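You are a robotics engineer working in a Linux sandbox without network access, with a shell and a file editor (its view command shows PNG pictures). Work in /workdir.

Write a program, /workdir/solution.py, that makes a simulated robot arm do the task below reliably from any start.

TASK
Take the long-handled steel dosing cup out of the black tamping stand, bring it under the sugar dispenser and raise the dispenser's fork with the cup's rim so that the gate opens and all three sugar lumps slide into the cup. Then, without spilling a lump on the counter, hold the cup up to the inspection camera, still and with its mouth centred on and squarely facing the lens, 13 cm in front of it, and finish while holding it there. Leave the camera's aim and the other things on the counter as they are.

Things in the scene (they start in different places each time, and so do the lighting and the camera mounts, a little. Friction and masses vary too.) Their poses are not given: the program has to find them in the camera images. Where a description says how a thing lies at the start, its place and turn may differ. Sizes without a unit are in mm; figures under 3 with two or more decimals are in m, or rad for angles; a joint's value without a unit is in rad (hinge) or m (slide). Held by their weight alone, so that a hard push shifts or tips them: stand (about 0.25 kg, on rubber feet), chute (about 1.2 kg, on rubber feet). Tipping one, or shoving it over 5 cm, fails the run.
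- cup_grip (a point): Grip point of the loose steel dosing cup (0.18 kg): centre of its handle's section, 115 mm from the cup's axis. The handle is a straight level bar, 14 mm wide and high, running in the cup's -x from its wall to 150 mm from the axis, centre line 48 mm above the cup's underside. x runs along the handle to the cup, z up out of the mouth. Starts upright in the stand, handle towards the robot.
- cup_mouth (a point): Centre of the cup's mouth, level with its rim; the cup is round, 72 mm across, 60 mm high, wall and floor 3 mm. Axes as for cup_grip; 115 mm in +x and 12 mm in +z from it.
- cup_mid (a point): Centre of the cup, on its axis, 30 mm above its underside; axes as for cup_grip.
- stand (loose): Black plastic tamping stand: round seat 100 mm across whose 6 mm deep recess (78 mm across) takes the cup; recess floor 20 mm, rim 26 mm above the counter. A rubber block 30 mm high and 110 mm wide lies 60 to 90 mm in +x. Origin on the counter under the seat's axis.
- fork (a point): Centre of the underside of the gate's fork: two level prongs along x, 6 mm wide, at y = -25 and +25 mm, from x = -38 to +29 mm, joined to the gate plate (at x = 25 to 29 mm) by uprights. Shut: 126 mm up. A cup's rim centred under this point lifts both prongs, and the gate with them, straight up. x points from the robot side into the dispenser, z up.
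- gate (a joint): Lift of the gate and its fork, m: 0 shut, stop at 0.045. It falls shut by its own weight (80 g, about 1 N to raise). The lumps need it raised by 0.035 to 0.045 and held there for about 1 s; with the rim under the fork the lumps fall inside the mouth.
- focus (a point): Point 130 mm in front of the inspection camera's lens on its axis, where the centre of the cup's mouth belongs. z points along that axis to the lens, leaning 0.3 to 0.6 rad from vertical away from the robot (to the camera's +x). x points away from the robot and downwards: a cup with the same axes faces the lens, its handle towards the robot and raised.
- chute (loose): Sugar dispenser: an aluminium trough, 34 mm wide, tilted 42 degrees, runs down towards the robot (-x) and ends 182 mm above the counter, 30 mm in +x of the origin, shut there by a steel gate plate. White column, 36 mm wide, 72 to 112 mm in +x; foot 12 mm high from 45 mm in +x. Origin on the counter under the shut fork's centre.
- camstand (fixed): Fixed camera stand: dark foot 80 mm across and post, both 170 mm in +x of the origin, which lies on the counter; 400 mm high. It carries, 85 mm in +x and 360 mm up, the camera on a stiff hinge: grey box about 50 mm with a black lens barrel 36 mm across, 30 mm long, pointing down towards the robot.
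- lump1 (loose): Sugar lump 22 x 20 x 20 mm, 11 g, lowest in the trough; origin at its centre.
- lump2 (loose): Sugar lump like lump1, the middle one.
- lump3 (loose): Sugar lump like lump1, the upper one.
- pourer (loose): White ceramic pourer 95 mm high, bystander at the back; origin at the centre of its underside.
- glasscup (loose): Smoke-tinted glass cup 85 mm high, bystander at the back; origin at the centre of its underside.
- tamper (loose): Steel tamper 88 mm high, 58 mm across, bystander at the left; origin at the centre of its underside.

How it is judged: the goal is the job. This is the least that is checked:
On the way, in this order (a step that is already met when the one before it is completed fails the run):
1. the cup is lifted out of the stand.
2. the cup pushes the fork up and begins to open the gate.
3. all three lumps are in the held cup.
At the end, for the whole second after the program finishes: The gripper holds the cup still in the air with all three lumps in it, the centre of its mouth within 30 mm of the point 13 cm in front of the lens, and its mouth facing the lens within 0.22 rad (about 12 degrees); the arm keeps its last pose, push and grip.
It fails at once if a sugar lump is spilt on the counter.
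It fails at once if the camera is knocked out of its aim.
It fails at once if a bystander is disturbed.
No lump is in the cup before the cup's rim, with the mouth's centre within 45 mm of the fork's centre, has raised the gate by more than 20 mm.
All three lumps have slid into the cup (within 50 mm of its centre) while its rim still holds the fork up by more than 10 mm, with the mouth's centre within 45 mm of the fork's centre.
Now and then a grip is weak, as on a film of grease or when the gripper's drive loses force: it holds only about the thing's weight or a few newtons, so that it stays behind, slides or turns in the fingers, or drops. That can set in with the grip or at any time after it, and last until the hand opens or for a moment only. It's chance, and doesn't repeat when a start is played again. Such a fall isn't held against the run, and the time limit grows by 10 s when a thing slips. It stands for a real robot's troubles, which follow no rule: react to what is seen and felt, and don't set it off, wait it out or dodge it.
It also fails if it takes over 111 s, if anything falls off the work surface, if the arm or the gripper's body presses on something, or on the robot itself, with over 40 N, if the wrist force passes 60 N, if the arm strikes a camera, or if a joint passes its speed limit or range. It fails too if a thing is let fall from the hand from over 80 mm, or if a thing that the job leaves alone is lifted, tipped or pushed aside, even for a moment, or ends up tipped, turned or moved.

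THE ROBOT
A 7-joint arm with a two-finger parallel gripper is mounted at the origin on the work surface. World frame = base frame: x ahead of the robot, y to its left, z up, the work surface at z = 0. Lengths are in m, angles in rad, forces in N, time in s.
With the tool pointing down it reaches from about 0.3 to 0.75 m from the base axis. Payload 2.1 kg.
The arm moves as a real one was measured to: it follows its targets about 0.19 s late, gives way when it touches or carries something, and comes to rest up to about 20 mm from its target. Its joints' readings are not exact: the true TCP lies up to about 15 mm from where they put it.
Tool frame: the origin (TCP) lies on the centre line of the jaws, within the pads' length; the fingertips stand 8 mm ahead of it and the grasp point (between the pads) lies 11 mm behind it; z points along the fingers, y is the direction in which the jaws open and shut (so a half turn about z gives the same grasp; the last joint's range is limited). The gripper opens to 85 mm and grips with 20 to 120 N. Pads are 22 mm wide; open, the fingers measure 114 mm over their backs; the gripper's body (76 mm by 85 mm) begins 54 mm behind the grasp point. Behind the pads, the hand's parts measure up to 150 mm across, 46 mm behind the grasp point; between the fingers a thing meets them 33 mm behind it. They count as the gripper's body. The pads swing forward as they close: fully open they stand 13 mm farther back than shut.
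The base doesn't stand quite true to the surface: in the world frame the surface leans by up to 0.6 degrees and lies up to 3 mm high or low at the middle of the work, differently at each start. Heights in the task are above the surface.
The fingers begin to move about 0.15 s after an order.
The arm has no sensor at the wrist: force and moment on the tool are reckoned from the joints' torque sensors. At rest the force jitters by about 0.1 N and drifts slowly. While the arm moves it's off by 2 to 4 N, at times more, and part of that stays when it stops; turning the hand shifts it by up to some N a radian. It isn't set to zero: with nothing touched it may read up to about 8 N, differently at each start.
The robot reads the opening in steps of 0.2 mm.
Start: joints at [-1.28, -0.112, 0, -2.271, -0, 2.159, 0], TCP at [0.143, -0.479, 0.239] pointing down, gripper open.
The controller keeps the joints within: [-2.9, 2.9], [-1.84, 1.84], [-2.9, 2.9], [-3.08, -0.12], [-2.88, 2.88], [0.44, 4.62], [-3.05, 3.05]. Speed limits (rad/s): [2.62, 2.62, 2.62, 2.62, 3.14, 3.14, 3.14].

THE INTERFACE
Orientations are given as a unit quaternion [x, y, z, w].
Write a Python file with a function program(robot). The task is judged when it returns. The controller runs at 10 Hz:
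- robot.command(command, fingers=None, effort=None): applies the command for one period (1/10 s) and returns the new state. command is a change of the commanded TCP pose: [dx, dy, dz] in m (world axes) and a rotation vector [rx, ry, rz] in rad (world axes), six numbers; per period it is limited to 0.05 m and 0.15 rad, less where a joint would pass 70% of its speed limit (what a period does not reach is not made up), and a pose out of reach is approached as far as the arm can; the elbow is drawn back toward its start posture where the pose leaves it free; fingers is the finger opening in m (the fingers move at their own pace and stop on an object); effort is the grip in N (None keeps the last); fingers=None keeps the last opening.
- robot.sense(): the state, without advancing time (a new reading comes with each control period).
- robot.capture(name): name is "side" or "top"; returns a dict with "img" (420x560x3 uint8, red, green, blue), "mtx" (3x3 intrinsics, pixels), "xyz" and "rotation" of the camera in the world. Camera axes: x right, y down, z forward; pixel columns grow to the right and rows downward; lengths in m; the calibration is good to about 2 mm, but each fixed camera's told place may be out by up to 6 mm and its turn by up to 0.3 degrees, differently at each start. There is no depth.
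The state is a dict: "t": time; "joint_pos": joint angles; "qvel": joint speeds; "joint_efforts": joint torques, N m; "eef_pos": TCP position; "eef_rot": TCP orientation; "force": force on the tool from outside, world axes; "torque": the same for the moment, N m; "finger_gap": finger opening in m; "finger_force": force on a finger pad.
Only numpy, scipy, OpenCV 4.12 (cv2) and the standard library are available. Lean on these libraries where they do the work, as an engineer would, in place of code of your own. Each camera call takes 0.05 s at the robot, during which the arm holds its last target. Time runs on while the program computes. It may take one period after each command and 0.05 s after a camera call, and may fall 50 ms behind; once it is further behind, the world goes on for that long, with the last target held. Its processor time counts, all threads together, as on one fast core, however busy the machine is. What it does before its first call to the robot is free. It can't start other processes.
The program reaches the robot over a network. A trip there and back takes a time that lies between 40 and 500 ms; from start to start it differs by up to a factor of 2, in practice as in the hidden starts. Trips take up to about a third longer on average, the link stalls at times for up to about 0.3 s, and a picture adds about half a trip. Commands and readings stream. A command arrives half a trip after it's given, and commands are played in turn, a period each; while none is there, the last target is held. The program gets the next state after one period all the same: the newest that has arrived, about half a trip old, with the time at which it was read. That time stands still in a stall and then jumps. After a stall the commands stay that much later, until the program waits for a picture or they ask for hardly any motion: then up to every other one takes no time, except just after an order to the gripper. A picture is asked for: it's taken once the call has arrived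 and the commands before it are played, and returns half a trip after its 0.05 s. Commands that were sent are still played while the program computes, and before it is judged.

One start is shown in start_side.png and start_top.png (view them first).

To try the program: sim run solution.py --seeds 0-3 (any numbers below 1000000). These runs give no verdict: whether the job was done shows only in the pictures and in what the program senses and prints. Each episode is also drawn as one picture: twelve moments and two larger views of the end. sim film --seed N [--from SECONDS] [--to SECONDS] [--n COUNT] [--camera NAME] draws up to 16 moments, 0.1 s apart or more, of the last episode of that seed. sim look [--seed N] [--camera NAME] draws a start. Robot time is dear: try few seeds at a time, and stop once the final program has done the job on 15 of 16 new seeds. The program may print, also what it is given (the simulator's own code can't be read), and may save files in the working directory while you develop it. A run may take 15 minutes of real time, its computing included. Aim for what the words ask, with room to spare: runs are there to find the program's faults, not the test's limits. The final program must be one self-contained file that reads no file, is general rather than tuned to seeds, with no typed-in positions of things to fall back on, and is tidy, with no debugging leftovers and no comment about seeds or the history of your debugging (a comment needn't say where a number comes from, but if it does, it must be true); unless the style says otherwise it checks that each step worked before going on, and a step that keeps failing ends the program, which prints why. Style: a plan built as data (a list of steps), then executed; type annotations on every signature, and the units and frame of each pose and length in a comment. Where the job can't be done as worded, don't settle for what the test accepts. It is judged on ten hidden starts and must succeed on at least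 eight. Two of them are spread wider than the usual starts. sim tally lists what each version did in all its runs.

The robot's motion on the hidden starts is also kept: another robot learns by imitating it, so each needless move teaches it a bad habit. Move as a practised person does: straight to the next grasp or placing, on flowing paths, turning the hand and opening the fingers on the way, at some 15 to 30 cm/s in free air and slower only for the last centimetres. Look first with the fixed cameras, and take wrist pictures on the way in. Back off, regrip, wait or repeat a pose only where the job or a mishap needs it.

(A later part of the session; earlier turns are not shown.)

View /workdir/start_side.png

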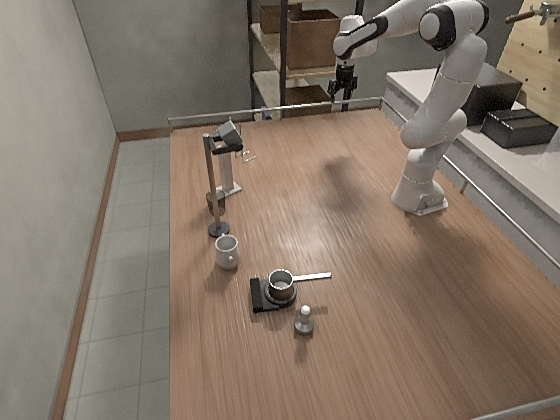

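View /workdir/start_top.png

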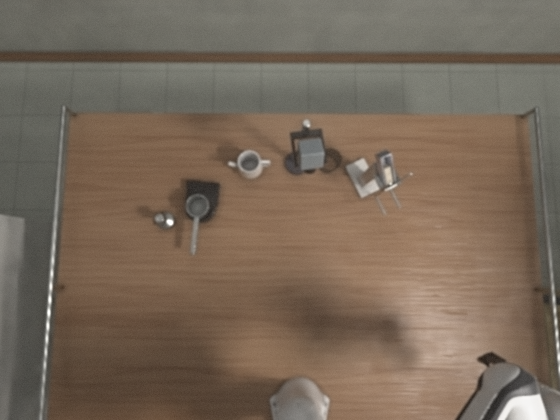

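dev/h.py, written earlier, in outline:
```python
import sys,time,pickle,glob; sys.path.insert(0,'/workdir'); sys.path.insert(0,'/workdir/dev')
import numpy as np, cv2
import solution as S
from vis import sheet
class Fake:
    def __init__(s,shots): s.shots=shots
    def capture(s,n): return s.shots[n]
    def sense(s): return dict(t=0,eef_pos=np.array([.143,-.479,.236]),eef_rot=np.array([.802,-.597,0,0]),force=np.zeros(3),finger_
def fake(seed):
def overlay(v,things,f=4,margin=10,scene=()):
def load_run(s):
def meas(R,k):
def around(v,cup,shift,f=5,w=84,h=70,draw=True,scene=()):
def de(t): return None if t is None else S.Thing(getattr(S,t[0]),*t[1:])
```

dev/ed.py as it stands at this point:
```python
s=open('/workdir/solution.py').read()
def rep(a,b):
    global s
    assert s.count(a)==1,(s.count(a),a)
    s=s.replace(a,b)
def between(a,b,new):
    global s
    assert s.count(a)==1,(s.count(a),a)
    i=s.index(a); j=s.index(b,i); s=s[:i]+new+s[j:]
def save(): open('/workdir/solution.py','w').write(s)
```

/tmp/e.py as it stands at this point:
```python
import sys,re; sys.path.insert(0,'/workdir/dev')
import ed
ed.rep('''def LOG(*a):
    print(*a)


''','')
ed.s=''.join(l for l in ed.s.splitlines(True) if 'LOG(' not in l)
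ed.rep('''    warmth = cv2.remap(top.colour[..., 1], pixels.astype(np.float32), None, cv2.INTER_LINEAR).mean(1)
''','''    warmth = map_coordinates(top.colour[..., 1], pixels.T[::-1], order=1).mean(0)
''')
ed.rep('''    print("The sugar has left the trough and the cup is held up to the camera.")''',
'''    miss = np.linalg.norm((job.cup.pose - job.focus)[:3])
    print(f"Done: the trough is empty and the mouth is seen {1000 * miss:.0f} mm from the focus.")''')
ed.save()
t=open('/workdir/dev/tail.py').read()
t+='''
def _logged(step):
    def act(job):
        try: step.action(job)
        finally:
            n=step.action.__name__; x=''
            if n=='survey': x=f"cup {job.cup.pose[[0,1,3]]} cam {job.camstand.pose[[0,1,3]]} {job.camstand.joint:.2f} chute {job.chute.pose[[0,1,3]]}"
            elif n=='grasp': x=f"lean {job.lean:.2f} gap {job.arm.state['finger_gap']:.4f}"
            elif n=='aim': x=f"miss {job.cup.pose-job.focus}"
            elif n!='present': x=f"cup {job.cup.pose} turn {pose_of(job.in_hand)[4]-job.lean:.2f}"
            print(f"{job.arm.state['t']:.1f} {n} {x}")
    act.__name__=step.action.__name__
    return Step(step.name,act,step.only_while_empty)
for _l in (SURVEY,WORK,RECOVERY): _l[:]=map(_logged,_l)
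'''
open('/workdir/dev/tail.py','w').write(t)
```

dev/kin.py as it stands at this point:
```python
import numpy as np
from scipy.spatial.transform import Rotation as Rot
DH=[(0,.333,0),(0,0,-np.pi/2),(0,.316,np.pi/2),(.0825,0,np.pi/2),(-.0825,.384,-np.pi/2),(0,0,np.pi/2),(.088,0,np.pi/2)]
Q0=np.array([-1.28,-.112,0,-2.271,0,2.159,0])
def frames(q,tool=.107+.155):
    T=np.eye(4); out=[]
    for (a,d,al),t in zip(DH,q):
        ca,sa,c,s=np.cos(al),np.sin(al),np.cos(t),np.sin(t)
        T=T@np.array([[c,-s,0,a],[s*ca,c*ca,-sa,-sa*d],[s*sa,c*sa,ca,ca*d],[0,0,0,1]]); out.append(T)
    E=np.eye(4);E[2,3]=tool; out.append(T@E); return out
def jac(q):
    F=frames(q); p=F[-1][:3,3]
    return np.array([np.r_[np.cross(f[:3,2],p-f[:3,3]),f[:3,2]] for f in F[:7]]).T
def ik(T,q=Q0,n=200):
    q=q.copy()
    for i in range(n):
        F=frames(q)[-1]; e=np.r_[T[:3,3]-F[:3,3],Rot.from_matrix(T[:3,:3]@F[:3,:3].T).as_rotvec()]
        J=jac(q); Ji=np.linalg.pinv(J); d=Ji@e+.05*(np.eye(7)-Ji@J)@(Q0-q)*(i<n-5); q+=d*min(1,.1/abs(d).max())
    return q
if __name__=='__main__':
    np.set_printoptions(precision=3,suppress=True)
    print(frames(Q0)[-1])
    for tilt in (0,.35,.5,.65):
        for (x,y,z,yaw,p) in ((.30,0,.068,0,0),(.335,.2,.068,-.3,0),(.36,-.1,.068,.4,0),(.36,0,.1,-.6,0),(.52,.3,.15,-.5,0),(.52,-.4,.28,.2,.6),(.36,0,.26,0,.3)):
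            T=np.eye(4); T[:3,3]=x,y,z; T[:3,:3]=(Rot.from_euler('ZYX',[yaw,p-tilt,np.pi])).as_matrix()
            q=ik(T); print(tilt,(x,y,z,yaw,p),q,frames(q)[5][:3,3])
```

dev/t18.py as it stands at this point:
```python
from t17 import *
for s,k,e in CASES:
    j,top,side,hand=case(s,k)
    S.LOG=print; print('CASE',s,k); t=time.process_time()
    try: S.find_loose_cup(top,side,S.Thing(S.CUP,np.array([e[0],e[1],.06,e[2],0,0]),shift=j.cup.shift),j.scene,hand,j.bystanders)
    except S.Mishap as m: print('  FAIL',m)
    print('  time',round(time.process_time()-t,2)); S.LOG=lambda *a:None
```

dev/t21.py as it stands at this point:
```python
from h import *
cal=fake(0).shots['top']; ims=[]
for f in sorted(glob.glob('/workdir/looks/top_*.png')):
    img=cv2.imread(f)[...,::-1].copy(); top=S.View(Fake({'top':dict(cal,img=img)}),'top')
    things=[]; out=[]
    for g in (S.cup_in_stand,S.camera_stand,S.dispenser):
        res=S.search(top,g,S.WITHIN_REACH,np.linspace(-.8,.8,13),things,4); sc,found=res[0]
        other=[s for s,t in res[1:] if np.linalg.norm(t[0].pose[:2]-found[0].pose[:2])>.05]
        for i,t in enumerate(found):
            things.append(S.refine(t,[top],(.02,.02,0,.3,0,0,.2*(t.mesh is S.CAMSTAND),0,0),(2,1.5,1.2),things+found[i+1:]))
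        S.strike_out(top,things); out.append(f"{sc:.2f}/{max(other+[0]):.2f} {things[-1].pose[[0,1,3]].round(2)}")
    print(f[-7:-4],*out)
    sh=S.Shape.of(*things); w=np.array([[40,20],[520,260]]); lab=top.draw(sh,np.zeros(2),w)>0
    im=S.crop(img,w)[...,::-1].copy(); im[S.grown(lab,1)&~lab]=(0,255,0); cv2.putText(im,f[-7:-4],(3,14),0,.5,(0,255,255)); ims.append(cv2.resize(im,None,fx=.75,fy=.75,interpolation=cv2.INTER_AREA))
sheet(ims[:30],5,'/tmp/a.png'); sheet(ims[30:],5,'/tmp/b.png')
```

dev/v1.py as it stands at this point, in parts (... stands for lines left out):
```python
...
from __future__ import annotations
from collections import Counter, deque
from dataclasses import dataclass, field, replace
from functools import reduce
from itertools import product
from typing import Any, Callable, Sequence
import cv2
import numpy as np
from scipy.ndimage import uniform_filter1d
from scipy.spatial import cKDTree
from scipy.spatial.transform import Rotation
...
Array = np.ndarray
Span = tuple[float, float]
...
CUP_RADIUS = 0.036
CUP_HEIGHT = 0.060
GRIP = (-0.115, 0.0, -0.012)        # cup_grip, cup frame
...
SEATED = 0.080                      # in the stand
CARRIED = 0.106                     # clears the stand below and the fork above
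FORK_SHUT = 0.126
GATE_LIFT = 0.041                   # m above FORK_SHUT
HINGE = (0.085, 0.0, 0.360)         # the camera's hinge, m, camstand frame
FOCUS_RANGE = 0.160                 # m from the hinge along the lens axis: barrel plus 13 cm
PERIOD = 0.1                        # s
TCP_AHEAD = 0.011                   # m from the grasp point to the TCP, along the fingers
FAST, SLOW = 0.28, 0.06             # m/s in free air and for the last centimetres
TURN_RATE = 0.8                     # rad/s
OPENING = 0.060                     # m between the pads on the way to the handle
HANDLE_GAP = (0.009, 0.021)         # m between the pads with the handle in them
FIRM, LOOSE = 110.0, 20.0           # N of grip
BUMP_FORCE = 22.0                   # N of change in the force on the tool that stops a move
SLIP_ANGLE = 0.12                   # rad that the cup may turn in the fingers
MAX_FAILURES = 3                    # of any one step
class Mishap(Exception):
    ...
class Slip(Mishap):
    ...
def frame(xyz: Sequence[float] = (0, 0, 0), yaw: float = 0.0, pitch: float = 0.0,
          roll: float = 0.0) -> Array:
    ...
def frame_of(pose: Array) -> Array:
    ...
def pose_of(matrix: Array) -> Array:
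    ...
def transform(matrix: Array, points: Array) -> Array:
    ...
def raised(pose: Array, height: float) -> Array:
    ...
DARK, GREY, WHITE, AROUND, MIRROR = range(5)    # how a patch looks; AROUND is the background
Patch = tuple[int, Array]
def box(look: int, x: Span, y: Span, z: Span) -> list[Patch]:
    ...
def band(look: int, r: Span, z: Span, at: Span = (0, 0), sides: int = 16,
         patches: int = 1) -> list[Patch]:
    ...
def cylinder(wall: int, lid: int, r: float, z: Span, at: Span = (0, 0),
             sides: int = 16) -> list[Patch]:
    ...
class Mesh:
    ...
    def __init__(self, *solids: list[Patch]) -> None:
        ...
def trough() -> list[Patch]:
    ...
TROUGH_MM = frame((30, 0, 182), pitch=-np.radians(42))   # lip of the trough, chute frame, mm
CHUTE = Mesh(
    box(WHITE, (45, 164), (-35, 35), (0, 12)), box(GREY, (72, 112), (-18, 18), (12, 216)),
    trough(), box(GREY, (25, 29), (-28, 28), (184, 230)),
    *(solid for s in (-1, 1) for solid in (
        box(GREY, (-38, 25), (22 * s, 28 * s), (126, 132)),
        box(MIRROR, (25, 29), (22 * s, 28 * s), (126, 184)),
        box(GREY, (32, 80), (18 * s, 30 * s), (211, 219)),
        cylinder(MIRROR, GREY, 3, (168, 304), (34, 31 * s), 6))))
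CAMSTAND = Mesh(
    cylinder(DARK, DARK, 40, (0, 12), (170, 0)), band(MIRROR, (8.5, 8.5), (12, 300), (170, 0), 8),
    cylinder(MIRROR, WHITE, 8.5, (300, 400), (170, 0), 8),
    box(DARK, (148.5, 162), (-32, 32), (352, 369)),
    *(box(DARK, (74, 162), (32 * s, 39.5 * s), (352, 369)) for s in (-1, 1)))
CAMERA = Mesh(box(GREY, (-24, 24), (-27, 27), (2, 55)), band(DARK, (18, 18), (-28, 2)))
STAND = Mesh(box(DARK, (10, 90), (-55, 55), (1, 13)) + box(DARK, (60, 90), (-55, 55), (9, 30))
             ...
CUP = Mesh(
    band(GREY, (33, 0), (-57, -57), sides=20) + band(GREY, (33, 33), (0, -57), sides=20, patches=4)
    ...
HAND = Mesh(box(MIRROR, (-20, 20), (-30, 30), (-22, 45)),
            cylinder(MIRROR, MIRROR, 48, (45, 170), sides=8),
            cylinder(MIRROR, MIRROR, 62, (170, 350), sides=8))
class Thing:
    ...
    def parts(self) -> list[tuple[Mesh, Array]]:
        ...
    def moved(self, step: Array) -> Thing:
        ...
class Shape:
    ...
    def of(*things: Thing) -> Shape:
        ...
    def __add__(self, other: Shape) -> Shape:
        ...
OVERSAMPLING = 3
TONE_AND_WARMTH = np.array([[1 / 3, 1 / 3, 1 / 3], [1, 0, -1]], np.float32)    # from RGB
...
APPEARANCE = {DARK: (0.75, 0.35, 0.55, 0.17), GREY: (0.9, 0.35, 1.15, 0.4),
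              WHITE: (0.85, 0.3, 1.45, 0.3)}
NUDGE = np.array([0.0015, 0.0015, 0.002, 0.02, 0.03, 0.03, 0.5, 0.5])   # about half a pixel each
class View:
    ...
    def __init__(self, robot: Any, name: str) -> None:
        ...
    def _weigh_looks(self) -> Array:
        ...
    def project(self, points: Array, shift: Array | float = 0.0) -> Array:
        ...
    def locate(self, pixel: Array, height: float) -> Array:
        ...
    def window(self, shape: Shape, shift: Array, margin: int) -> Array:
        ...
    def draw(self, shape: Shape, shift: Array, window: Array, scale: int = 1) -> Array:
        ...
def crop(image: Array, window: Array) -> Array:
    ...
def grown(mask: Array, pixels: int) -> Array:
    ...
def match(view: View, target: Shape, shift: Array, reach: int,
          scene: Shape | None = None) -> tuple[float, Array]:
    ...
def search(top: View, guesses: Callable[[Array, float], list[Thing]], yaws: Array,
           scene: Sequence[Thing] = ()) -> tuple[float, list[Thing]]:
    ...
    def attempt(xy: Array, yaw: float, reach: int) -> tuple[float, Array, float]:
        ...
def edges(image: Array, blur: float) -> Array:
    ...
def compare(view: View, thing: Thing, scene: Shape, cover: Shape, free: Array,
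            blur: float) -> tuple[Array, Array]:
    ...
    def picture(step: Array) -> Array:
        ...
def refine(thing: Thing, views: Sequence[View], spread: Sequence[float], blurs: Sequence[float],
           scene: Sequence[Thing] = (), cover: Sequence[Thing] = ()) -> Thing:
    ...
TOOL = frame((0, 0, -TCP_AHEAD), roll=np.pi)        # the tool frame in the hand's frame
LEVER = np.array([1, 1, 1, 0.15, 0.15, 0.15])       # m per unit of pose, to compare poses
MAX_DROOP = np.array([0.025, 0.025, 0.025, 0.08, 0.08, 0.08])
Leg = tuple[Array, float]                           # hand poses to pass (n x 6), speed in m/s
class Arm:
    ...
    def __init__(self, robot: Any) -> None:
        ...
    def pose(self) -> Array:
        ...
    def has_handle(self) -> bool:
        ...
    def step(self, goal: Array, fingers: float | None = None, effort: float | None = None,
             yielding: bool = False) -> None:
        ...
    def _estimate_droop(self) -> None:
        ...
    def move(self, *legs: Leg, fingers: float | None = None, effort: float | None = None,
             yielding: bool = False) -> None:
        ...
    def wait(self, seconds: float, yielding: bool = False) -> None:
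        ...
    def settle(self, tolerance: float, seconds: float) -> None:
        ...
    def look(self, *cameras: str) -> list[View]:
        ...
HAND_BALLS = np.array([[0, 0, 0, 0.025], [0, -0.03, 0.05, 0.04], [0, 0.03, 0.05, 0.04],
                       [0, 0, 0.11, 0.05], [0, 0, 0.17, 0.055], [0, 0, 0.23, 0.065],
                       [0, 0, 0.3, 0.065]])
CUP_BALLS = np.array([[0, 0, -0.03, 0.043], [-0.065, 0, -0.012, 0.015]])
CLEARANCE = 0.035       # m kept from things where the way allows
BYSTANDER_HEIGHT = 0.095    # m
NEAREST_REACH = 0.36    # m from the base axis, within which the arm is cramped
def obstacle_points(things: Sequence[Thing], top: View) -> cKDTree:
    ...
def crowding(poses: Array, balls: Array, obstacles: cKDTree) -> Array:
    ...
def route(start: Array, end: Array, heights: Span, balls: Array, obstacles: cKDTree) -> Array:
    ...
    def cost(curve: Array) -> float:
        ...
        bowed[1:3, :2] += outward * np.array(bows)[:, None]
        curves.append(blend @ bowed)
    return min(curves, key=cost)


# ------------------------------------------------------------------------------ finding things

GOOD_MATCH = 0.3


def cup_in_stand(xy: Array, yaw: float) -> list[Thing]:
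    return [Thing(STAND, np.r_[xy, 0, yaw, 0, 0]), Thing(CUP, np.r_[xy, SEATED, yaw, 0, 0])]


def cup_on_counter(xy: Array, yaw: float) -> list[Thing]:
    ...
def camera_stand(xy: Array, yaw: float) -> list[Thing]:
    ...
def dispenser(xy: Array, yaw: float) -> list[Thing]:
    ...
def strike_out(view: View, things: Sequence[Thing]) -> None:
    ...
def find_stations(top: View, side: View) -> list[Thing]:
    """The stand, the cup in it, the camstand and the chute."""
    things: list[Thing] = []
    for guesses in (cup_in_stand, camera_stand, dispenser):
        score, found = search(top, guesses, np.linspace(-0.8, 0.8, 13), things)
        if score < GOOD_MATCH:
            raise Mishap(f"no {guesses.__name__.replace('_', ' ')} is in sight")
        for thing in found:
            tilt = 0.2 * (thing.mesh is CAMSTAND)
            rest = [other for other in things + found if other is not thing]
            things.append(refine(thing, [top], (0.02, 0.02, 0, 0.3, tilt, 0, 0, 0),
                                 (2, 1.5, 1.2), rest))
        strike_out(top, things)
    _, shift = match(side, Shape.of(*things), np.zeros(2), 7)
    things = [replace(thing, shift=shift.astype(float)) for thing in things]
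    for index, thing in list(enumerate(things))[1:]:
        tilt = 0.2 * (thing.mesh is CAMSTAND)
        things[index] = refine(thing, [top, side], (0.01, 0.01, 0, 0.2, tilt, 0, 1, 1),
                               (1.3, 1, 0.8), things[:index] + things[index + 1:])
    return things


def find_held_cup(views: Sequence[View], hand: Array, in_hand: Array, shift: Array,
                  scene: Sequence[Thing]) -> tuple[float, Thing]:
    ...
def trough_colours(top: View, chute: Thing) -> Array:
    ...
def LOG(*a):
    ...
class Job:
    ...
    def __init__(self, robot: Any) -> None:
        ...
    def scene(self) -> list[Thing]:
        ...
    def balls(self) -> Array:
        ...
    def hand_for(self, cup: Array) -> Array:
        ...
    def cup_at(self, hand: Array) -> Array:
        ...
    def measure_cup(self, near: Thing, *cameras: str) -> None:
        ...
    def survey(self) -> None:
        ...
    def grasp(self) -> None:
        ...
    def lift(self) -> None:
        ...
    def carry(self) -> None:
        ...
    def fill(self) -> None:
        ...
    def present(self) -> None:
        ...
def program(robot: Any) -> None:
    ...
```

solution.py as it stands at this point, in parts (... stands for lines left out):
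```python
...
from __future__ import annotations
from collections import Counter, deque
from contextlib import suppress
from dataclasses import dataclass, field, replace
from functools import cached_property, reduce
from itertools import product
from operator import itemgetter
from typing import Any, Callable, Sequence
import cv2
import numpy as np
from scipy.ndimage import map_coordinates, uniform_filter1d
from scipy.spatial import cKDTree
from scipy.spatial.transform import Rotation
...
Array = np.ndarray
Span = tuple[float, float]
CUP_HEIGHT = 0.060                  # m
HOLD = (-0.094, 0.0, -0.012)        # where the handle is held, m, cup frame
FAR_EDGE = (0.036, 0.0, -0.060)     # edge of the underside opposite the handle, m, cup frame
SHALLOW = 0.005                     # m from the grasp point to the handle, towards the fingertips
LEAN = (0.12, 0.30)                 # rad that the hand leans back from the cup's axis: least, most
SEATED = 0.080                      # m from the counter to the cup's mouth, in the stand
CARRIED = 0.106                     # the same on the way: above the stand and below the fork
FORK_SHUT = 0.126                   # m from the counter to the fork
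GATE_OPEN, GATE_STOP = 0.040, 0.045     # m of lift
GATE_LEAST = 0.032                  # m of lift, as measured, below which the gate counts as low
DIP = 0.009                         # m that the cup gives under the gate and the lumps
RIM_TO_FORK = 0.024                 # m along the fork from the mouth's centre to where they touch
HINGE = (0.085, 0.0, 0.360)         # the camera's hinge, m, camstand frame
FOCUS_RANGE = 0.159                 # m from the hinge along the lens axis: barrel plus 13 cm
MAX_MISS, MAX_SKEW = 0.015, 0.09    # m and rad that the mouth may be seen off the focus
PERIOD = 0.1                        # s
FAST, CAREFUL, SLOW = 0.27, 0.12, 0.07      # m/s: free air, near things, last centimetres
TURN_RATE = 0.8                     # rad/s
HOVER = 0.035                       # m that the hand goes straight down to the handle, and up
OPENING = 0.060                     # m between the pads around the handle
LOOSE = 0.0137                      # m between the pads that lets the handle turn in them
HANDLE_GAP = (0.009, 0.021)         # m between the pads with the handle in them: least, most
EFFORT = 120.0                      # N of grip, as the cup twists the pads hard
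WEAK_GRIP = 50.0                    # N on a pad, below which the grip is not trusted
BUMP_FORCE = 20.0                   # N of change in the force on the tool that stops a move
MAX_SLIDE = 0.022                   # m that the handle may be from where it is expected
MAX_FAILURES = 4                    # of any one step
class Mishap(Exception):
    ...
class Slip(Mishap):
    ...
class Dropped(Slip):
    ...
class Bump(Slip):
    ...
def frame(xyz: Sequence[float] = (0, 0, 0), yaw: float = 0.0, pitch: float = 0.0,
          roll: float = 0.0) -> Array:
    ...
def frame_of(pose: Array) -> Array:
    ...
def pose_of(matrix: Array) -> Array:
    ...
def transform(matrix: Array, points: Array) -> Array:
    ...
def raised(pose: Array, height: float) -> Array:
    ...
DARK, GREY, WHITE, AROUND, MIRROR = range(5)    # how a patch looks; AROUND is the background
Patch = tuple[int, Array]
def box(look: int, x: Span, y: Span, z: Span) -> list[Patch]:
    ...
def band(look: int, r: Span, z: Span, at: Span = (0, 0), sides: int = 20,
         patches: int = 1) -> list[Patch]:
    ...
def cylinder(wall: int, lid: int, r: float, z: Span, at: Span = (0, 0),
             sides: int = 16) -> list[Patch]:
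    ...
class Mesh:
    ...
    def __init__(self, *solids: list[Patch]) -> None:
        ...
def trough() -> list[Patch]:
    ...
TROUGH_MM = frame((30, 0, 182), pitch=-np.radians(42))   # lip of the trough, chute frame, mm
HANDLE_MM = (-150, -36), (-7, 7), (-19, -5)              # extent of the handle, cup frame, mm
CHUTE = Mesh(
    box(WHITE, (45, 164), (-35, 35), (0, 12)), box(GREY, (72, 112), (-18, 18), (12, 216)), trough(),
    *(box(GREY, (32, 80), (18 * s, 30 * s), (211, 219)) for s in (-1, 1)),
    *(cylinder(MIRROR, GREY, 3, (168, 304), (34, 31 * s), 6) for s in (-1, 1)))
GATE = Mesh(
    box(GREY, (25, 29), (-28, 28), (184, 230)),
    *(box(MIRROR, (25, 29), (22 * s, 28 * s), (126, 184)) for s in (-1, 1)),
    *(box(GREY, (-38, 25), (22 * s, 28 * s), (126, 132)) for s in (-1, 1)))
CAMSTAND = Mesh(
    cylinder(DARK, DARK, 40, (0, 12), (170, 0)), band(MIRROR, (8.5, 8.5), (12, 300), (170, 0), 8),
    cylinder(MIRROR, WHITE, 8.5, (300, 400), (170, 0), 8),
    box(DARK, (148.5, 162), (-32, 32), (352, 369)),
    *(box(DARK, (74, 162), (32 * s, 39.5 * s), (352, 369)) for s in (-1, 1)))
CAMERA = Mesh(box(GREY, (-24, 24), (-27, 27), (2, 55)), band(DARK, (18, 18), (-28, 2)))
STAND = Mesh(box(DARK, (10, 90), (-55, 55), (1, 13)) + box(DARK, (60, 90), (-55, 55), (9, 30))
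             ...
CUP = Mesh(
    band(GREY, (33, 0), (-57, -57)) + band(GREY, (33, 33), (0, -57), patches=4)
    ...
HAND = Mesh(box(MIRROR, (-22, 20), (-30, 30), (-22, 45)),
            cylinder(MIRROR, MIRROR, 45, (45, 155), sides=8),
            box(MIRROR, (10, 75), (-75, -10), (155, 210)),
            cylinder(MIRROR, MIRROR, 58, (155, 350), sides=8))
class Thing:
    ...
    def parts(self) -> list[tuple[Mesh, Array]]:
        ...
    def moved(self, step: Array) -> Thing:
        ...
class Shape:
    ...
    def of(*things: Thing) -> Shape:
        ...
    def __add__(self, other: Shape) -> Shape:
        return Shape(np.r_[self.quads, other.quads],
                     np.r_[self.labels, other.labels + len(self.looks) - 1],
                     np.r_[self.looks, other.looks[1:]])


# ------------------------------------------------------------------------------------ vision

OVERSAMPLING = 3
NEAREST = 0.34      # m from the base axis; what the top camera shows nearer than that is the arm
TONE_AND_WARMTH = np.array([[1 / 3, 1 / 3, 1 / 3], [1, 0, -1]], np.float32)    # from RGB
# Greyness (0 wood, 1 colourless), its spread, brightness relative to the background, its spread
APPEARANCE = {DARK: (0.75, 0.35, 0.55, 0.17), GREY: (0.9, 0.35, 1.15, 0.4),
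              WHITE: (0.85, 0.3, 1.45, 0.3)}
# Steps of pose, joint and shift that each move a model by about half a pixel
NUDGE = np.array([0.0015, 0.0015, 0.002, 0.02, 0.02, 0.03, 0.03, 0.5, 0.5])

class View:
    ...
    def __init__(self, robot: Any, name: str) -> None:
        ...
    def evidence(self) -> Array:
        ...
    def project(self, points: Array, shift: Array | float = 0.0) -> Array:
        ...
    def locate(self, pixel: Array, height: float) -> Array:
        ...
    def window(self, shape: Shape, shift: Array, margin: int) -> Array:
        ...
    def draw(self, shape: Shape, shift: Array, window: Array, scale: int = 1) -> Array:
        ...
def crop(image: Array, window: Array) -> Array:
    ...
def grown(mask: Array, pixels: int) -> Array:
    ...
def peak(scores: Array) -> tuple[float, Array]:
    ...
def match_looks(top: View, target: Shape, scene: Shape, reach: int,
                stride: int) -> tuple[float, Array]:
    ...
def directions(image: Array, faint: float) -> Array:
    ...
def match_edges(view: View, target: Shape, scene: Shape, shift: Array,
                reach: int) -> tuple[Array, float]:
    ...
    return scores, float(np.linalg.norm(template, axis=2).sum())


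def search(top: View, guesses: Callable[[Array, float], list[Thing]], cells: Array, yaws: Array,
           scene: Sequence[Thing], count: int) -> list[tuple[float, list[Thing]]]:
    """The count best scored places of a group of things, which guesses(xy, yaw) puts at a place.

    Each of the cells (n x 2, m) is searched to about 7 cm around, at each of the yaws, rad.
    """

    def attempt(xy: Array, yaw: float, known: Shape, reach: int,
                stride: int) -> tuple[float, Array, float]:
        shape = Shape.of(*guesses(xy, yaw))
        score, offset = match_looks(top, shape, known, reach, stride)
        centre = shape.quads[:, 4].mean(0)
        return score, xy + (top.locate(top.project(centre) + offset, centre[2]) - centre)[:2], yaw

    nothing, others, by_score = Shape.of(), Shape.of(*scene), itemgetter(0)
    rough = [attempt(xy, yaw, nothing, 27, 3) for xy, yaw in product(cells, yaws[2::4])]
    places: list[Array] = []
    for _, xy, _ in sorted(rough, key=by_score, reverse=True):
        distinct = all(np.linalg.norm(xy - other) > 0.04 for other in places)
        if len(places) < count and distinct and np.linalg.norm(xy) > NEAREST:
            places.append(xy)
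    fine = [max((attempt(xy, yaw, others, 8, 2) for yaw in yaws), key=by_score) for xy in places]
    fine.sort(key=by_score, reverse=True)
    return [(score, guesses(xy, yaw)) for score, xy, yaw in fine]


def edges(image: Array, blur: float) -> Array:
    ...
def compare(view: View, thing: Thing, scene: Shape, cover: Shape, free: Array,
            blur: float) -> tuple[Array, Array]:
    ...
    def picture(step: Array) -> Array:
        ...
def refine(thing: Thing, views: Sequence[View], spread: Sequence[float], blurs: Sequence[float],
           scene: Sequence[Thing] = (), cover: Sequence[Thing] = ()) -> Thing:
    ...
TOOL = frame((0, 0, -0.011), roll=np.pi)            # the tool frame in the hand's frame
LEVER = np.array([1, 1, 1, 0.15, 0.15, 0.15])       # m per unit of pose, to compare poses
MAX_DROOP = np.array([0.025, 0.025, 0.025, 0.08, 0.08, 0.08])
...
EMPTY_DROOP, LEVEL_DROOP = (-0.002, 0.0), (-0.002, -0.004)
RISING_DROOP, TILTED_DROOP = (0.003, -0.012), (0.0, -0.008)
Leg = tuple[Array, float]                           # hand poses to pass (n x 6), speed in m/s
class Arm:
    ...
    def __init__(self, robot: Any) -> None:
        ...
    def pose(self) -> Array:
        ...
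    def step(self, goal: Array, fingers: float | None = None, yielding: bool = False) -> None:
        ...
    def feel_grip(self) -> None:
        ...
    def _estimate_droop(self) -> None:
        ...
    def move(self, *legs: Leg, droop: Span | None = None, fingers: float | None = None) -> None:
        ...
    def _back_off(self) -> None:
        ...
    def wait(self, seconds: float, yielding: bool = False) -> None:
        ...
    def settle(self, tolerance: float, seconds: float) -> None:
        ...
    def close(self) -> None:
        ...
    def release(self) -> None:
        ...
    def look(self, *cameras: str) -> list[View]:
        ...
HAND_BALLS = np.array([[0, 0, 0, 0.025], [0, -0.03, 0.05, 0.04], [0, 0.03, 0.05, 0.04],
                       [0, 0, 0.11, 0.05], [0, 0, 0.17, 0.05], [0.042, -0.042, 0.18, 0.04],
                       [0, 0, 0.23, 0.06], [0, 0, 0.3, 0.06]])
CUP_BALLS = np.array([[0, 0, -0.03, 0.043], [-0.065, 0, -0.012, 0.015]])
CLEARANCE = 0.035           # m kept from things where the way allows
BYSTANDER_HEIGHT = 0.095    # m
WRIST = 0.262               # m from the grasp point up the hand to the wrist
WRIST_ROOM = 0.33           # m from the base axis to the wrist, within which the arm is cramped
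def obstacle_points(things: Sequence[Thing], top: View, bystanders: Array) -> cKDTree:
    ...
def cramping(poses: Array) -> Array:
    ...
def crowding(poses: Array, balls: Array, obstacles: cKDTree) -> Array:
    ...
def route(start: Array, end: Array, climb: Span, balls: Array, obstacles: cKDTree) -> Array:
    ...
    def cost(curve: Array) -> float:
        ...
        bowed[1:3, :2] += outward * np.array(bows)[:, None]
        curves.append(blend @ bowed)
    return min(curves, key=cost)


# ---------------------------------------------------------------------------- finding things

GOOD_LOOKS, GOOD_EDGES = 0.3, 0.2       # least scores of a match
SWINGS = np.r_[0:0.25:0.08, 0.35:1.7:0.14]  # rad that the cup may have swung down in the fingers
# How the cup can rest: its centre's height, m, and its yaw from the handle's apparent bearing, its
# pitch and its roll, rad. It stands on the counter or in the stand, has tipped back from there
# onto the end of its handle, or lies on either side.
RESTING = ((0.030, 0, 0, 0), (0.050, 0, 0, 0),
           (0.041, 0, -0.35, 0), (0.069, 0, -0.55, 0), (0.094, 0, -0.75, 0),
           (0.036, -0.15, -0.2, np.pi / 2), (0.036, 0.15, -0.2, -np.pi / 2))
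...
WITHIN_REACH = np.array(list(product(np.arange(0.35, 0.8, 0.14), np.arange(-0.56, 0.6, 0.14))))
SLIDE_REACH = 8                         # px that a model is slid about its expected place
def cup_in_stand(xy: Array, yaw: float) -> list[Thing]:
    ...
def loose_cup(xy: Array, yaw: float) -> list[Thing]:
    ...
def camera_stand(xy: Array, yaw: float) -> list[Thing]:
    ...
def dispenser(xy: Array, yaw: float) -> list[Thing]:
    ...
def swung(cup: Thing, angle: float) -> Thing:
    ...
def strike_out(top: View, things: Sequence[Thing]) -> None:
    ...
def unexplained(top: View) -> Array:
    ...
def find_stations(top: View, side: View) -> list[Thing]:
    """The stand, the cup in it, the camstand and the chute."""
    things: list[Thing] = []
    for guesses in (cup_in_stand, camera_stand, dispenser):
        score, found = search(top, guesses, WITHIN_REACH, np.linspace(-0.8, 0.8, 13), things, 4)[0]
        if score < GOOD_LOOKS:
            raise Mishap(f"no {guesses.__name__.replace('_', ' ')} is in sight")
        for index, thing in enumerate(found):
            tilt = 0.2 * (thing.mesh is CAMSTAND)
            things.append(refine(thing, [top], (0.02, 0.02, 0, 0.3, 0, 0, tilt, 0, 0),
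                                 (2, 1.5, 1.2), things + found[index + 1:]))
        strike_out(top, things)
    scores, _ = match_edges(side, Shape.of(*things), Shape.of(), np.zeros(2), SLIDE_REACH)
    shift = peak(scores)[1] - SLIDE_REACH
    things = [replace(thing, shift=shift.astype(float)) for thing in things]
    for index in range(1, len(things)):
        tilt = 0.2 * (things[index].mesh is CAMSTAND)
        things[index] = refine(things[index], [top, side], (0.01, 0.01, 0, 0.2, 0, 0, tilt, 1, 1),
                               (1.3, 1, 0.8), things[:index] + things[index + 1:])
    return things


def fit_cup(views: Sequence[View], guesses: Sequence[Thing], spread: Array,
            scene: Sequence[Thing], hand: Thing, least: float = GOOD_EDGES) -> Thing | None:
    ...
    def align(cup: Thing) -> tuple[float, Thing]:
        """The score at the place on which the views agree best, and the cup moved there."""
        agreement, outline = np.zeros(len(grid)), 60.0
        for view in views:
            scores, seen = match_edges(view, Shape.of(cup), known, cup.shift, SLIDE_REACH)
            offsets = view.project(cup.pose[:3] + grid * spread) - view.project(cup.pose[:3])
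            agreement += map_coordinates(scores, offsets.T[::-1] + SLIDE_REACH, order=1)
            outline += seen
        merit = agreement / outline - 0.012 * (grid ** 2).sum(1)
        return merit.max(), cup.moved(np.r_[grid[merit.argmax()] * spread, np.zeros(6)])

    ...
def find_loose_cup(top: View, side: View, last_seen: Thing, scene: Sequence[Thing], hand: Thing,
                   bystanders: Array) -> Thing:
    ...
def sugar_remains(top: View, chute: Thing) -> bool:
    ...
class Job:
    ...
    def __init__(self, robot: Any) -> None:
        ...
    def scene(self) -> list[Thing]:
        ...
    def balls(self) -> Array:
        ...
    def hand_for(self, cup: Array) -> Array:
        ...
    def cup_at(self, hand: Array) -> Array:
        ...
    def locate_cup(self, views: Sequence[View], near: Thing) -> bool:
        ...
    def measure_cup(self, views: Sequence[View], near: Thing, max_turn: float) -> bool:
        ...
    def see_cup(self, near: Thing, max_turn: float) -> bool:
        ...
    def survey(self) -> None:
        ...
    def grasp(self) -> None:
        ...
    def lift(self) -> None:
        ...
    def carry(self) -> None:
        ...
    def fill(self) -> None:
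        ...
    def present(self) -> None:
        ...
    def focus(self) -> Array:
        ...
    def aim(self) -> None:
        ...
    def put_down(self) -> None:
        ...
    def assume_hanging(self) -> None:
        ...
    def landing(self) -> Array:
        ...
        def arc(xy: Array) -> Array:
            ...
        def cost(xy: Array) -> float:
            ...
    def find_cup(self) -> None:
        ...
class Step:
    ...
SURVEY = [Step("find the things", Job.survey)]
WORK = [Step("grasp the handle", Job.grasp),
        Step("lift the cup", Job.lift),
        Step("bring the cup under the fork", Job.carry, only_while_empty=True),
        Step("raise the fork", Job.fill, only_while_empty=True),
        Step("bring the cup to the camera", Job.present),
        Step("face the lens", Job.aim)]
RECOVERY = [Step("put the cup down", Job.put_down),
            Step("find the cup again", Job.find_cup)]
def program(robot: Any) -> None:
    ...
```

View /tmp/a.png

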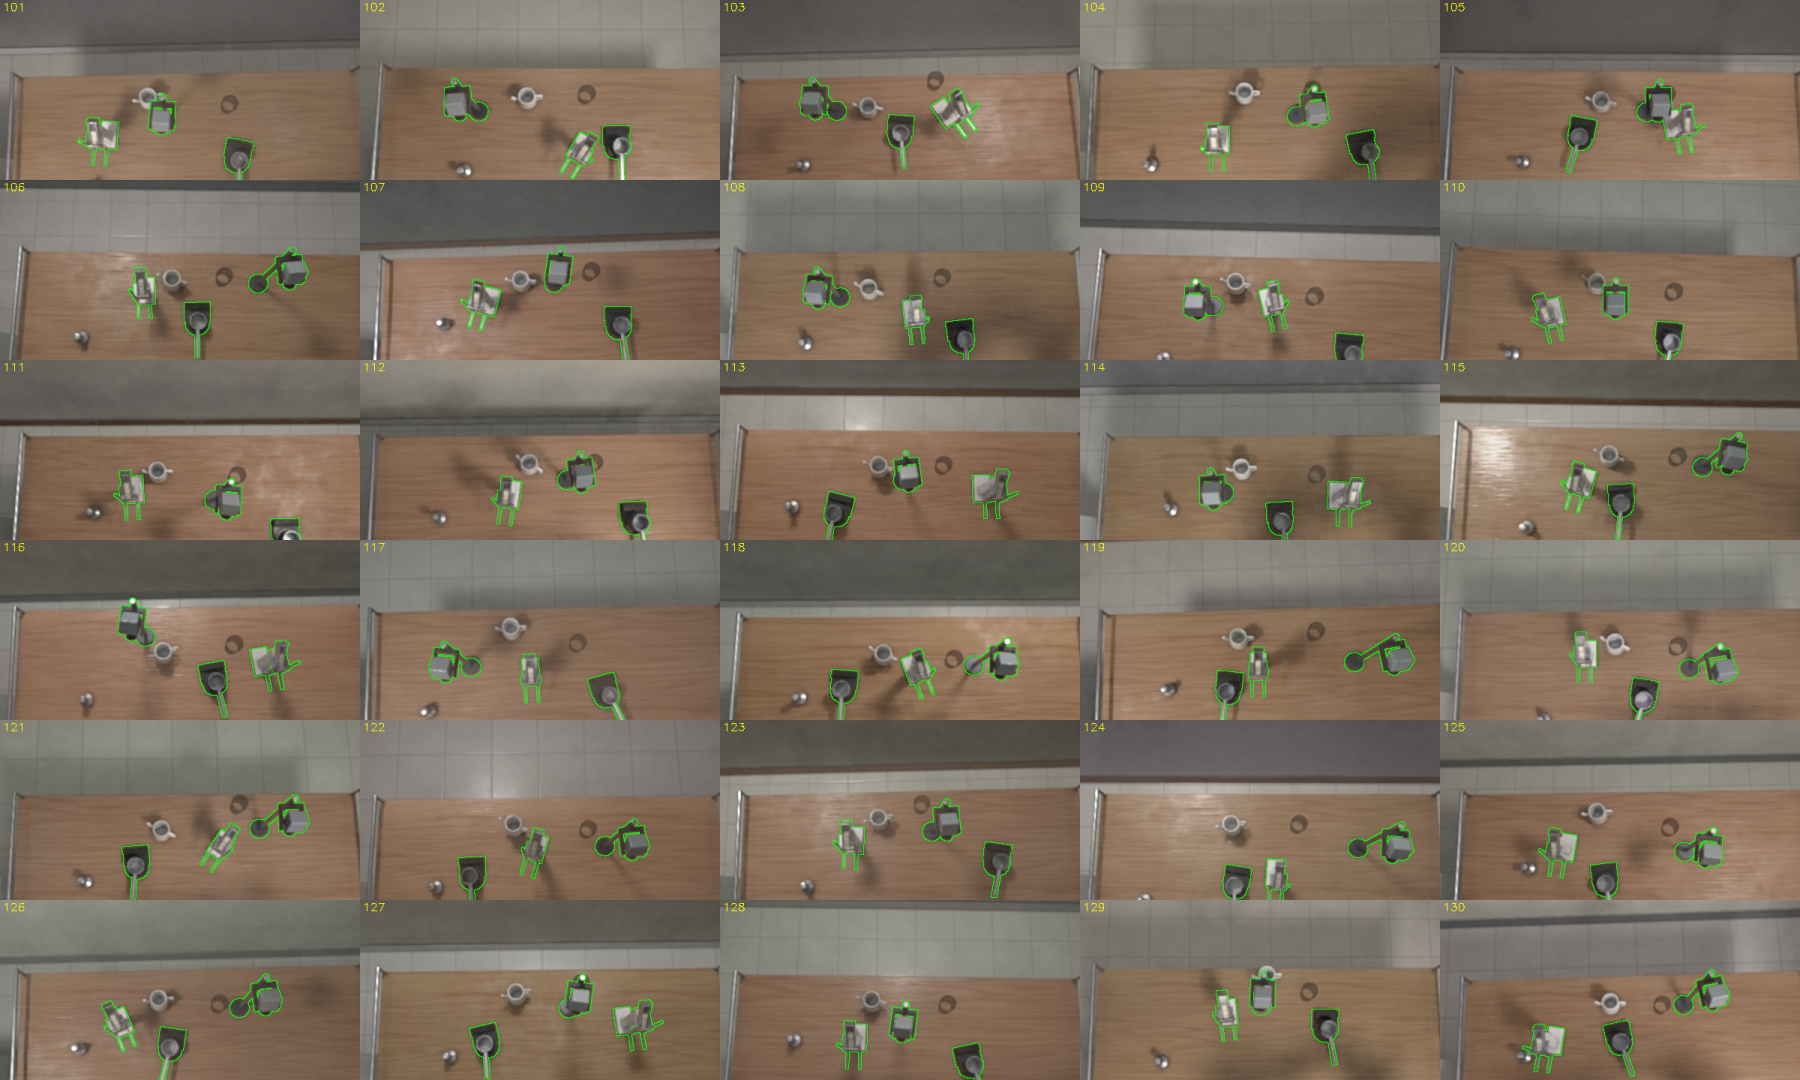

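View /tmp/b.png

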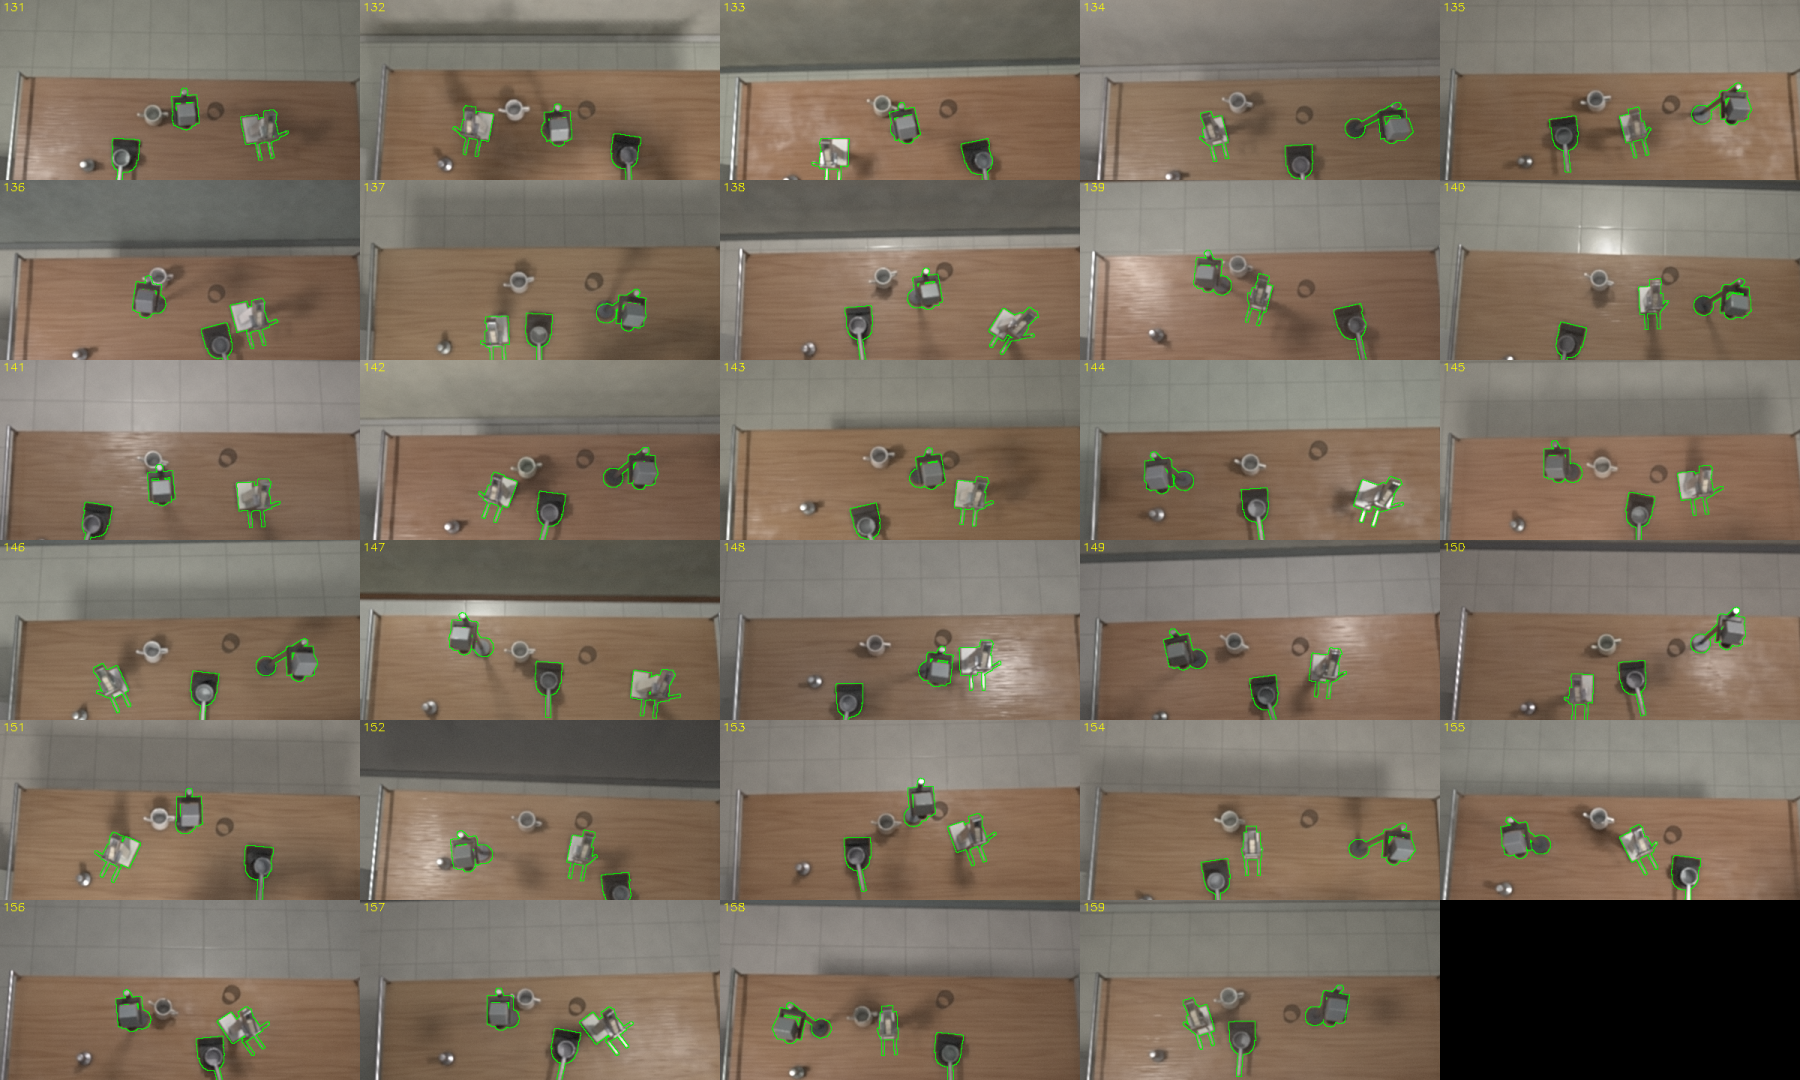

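```bash
cd /workdir/dev && cat > t22.py <<'E'
from h import *
cal=fake(0).shots['top']; rows=[]; lay=[]
tops=[(str(s),fake(s).shots['top']) for s in range(24)]+[(f[-7:-4],dict(cal,img=cv2.imread(f)[...,::-1].copy())) for f in sorted(glob.glob('/workdir/looks/top_*.png'))]
for name,shot in tops:
    top=S.View(Fake({'top':shot}),'top')
    things=[]; out=[]
    for gi,g in enumerate((S.cup_in_stand,S.camera_stand,S.dispenser)):
        res=S.search(top,g,S.WITHIN_REACH,np.linspace(-.8,.8,13),things,4); sc,found=res[0]
        def ed(t):
            m,seen=S.match_edges(top,S.Shape.of(*t),S.Shape.of(*things),np.zeros(2),3); return m.max()/(seen+60)
        other=[(s,ed(t)) for s,t in res[1:] if np.linalg.norm(t[0].pose[:2]-found[0].pose[:2])>.05] or [(0,0)]
        o=max(other,key=sum); rows.append((int(name),gi,sc,ed(found),*o))
        for i,t in enumerate(found):
            things.append(S.refine(t,[top],(.02,.02,0,.3,0,0,.2*(t.mesh is S.CAMSTAND),0,0),(2,1.5,1.2),things+found[i+1:]))
        S.strike_out(top,things)
    lay.append((name,shot,[(t.pose,t.joint) for t in things],S.unexplained(top)))
pickle.dump(lay,open('/workdir/data/layouts.pkl','wb'))
r=np.array(rows); m=r[:,2]+r[:,3]-r[:,4]-r[:,5]
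print(np.c_[r,m][np.argsort(m)[:12]]); print(np.c_[r,m][np.argsort(r[:,2]+r[:,3])[:8]]); print(np.sort(r[:,4]+r[:,5])[-8:])
E
OMP_NUM_THREADS=1 python3 t22.py
```

```text
[[159.      1.      0.455   0.323   0.201   0.311   0.267]
 [  4.      1.      0.422   0.512   0.221   0.427   0.286]
 [116.      1.      0.286   0.457   0.197   0.259   0.288]
 [111.      2.      0.5     0.412   0.338   0.175   0.398]
 [147.      1.      0.374   0.475   0.272   0.178   0.399]
 [114.      2.      0.573   0.444   0.448   0.162   0.407]
 [152.      1.      0.344   0.491   0.183   0.233   0.419]
 [140.      1.      0.349   0.426   0.203   0.126   0.446]
 [137.      1.      0.396   0.541   0.236   0.245   0.456]
 [150.      1.      0.205   0.591   0.079   0.258   0.459]
 [110.      0.      0.413   0.641   0.302   0.281   0.471]
 [156.      0.      0.455   0.621   0.32    0.272   0.484]]
[[122.      2.      0.276   0.422  -0.035   0.162   0.571]
 [139.      2.      0.343   0.38    0.022   0.095   0.606]
 [116.      1.      0.286   0.457   0.197   0.259   0.288]
 [140.      1.      0.349   0.426   0.203   0.126   0.446]
 [159.      1.      0.455   0.323   0.201   0.311   0.267]
 [150.      1.      0.205   0.591   0.079   0.258   0.459]
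 [123.      2.      0.362   0.438   0.293  -0.044   0.552]
 [149.      2.      0.355   0.451  -0.047   0.283   0.57 ]]
[0.583 0.583 0.586 0.592 0.596 0.61  0.627 0.648]
```

```bash
cd /workdir && cat > /tmp/e.py <<'E'
import sys,re; sys.path.insert(0,'/workdir/dev')
import ed
ed.rep('''    fine = [max((attempt(xy, yaw, others, 8, 2) for yaw in yaws), key=by_score) for xy in places]
    fine.sort(key=by_score, reverse=True)
    return [(score, guesses(xy, yaw)) for score, xy, yaw in fine]
''','''    found = []
    for place in places:
        looks, xy, yaw = max((attempt(place, yaw, others, 8, 2) for yaw in yaws), key=by_score)
        scores, outline = match_edges(top, Shape.of(*guesses(xy, yaw)), others, np.zeros(2), 3)
        found.append((looks + scores.max() / (outline + SHORT_OUTLINE), guesses(xy, yaw)))
    return sorted(found, key=by_score, reverse=True)
''')
ed.rep('''    Each of the cells (n x 2, m) is searched to about 7 cm around, at each of the yaws, rad.
''','''    Each of the cells (n x 2, m) is searched to about 7 cm around, over the yaws, rad. A score adds
    up how well the greys and the outline fit; it is about 1 for a clear match.
''')
ed.rep('''OVERSAMPLING = 3
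''','''OVERSAMPLING = 3
SHORT_OUTLINE = 60  # px added to an outline's length, so that a glimpse of a thing scores low
''')
ed.rep('''np.zeros(len(grid)), 60.0''','''np.zeros(len(grid)), SHORT_OUTLINE''')
ed.rep('''GOOD_LOOKS, GOOD_EDGES = 0.3, 0.2       # least scores of a match''','''GOOD_MATCH, GOOD_EDGES = 0.5, 0.2       # least scores of a search, and of an outline alone''')
ed.s=ed.s.replace('GOOD_LOOKS','GOOD_MATCH')
ed.save()
E
python3 /tmp/e.py; cd dev; cat > t23.py <<'E'
# kinematic dry run of the plan on stored layouts: clearances, joint ranges and speeds
from h import *
import kin
from scipy.spatial import cKDTree
lay=pickle.load(open('/workdir/data/layouts.pkl','rb'))
LO=np.array([-2.9,-1.84,-2.9,-3.08,-2.88,.44,-3.05]);HI=np.array([2.9,1.84,2.9,-.12,2.88,4.62,3.05])
def dense(things,n=25):
    q=S.Shape.of(*things).quads[:,:4]; u=np.linspace(0,1,n)[:,None,None,None]; v=np.linspace(0,1,n)[None,:,None,None]
    p=((1-u)*(1-v)*q[:,0]+u*(1-v)*q[:,1]+u*v*q[:,2]+(1-u)*v*q[:,3]).reshape(-1,3)
    return np.unique(np.round(p/.002),axis=0)*.002
cuppts=dense([S.Thing(S.CUP,np.zeros(6))],6)[::3]
def run(name,shot,th,mask,verbose=False):
    stand,cup,cam,chute=[S.Thing(m,p,j) for m,(p,j) in zip((S.STAND,S.CUP,S.CAMSTAND,S.CHUTE),th)]
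    j=S.Job(Fake({})); top=S.View(Fake({'top':shot}),'top')
    j.stand,j.cup,j.camstand,j.chute=stand,cup,cam,chute; j.obstacles=S.obstacle_points(j.scene,top,mask)
    log=[]; cur=[None]; a=j.arm
    def step(goal,fingers=None,yielding=False):
        a.goal=goal; T=S.frame_of(goal)@S.TOOL; a.state=dict(a.state,eef_pos=T[:3,3],eef_rot=S.Rotation.from_matrix(T[:3,:3]).as_quat(),finger_gap=.012,finger_force=110); log.append((cur[0],goal))
    a.step=step; a.look=lambda *n:[None]*len(n)
    def loc(v,near): j.cup=S.Thing(S.CUP,j.cup_at(a.pose)); return True
    j.locate_cup=loc; S.sugar_remains=lambda *x:False
    for st in S.WORK: cur[0]=st.action.__name__; st.action(j)
    trees={n:cKDTree(dense([t])) for n,t in (('stand',stand),('cam',cam),('chute',chute))}
    q=kin.Q0.copy(); res={}; qs=[]
    def upd(k,v): res[k]=min(res.get(k,9),v)
    for i,(n,g) in enumerate(log):
        H=S.frame_of(g); q=kin.ik(H@S.TOOL,q,8); qs.append(q); F=kin.frames(q)
        upd('ik',-np.linalg.norm(F[-1][:3,3]-(H@S.TOOL)[:3,3]))
        hb=S.transform(H,S.HAND_BALLS[:,:3]); fore=np.linspace(F[3][:3,3],F[5][:3,3],8)
        for k,t in trees.items():
            upd('hand-'+k,(t.query(hb)[0]-S.HAND_BALLS[:,3]).min()); upd('arm',t.query(fore)[0].min()-.07)
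            if n in('carry','present'):
                c=j.cup_at(g); near=np.linalg.norm(c[:2]-chute.pose[:2])<.09 and c[2]>.107 and n=='present' and np.linalg.norm(c[:2]-chute.pose[:2])<.012
                if not(near and k=='chute'): upd(f'cup-{k}',t.query(S.transform(S.frame_of(c),cuppts))[0].min())
    qs=np.array(qs); res['range']=min((qs-LO).min(),(HI-qs).min()); res['speed']=-(abs(np.diff(qs,axis=0))/.1/[2.62,2.62,2.62,2.62,3.14,3.14,3.14]).max()
    res['lean']=j.lean; res['T']=-len(log)/10
    return res
if __name__=='__main__':
    out={n:run(n,*r) for n,*r in lay}
    for k in out['0']: print(k,[(n,round(float(r[k]),3)) for n,r in sorted(out.items(),key=lambda x:x[1][k])[:7]])
E
OMP_NUM_THREADS=1 python3 t23.py; OMP_NUM_THREADS=1 python3 t18.py
```

```text
ik [('148', -0.0), ('140', -0.0), ('139', -0.0), ('129', -0.0), ('23', -0.0), ('105', -0.0), ('104', -0.0)]
hand-stand [('114', 0.037), ('149', 0.037), ('138', 0.037), ('131', 0.037), ('124', 0.037), ('106', 0.038), ('148', 0.038)]
arm [('11', 0.074), ('158', 0.124), ('17', 0.124), ('124', 0.125), ('7', 0.126), ('102', 0.129), ('12', 0.13)]
hand-cam [('124', 0.023), ('111', 0.031), ('11', 0.031), ('7', 0.034), ('17', 0.035), ('140', 0.037), ('123', 0.038)]
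hand-chute [('101', 0.025), ('124', 0.025), ('156', 0.026), ('150', 0.029), ('7', 0.03), ('10', 0.03), ('11', 0.031)]
cup-stand [('125', 0.019), ('3', 0.02), ('136', 0.022), ('156', 0.022), ('126', 0.022), ('119', 0.022), ('134', 0.023)]
cup-cam [('148', 0.038), ('11', 0.039), ('17', 0.047), ('111', 0.058), ('132', 0.072), ('140', 0.074), ('110', 0.076)]
cup-chute [('143', 0.005), ('128', 0.006), ('139', 0.007), ('118', 0.01), ('148', 0.011), ('138', 0.011), ('17', 0.012)]
range [('11', 0.142), ('18', 0.146), ('124', 0.147), ('7', 0.157), ('16', 0.157), ('2', 0.159), ('137', 0.16)]
speed [('112', -1.545), ('140', -1.544), ('148', -1.496), ('2', -1.329), ('152', -1.248), ('104', -1.225), ('113', -1.214)]
lean [('124', 0.18), ('7', 0.24), ('0', 0.3), ('1', 0.3), ('2', 0.3), ('3', 0.3), ('4', 0.3)]
T [('141', -14.1), ('15', -13.6), ('113', -13.5), ('131', -13.2), ('127', -13.1), ('144', -13.0), ('147', -12.9)]
CASE 6 1
  time 0.81
CASE 9 0
  time 0.83
CASE 9 5
  time 0.82
CASE 12 2
  time 0.83
CASE 13 6
  time 0.86
CASE 15 2
  FAIL the cup lies on its side
  time 0.78
CASE 15 4
  FAIL the cup lies on its side
  time 0.88
```

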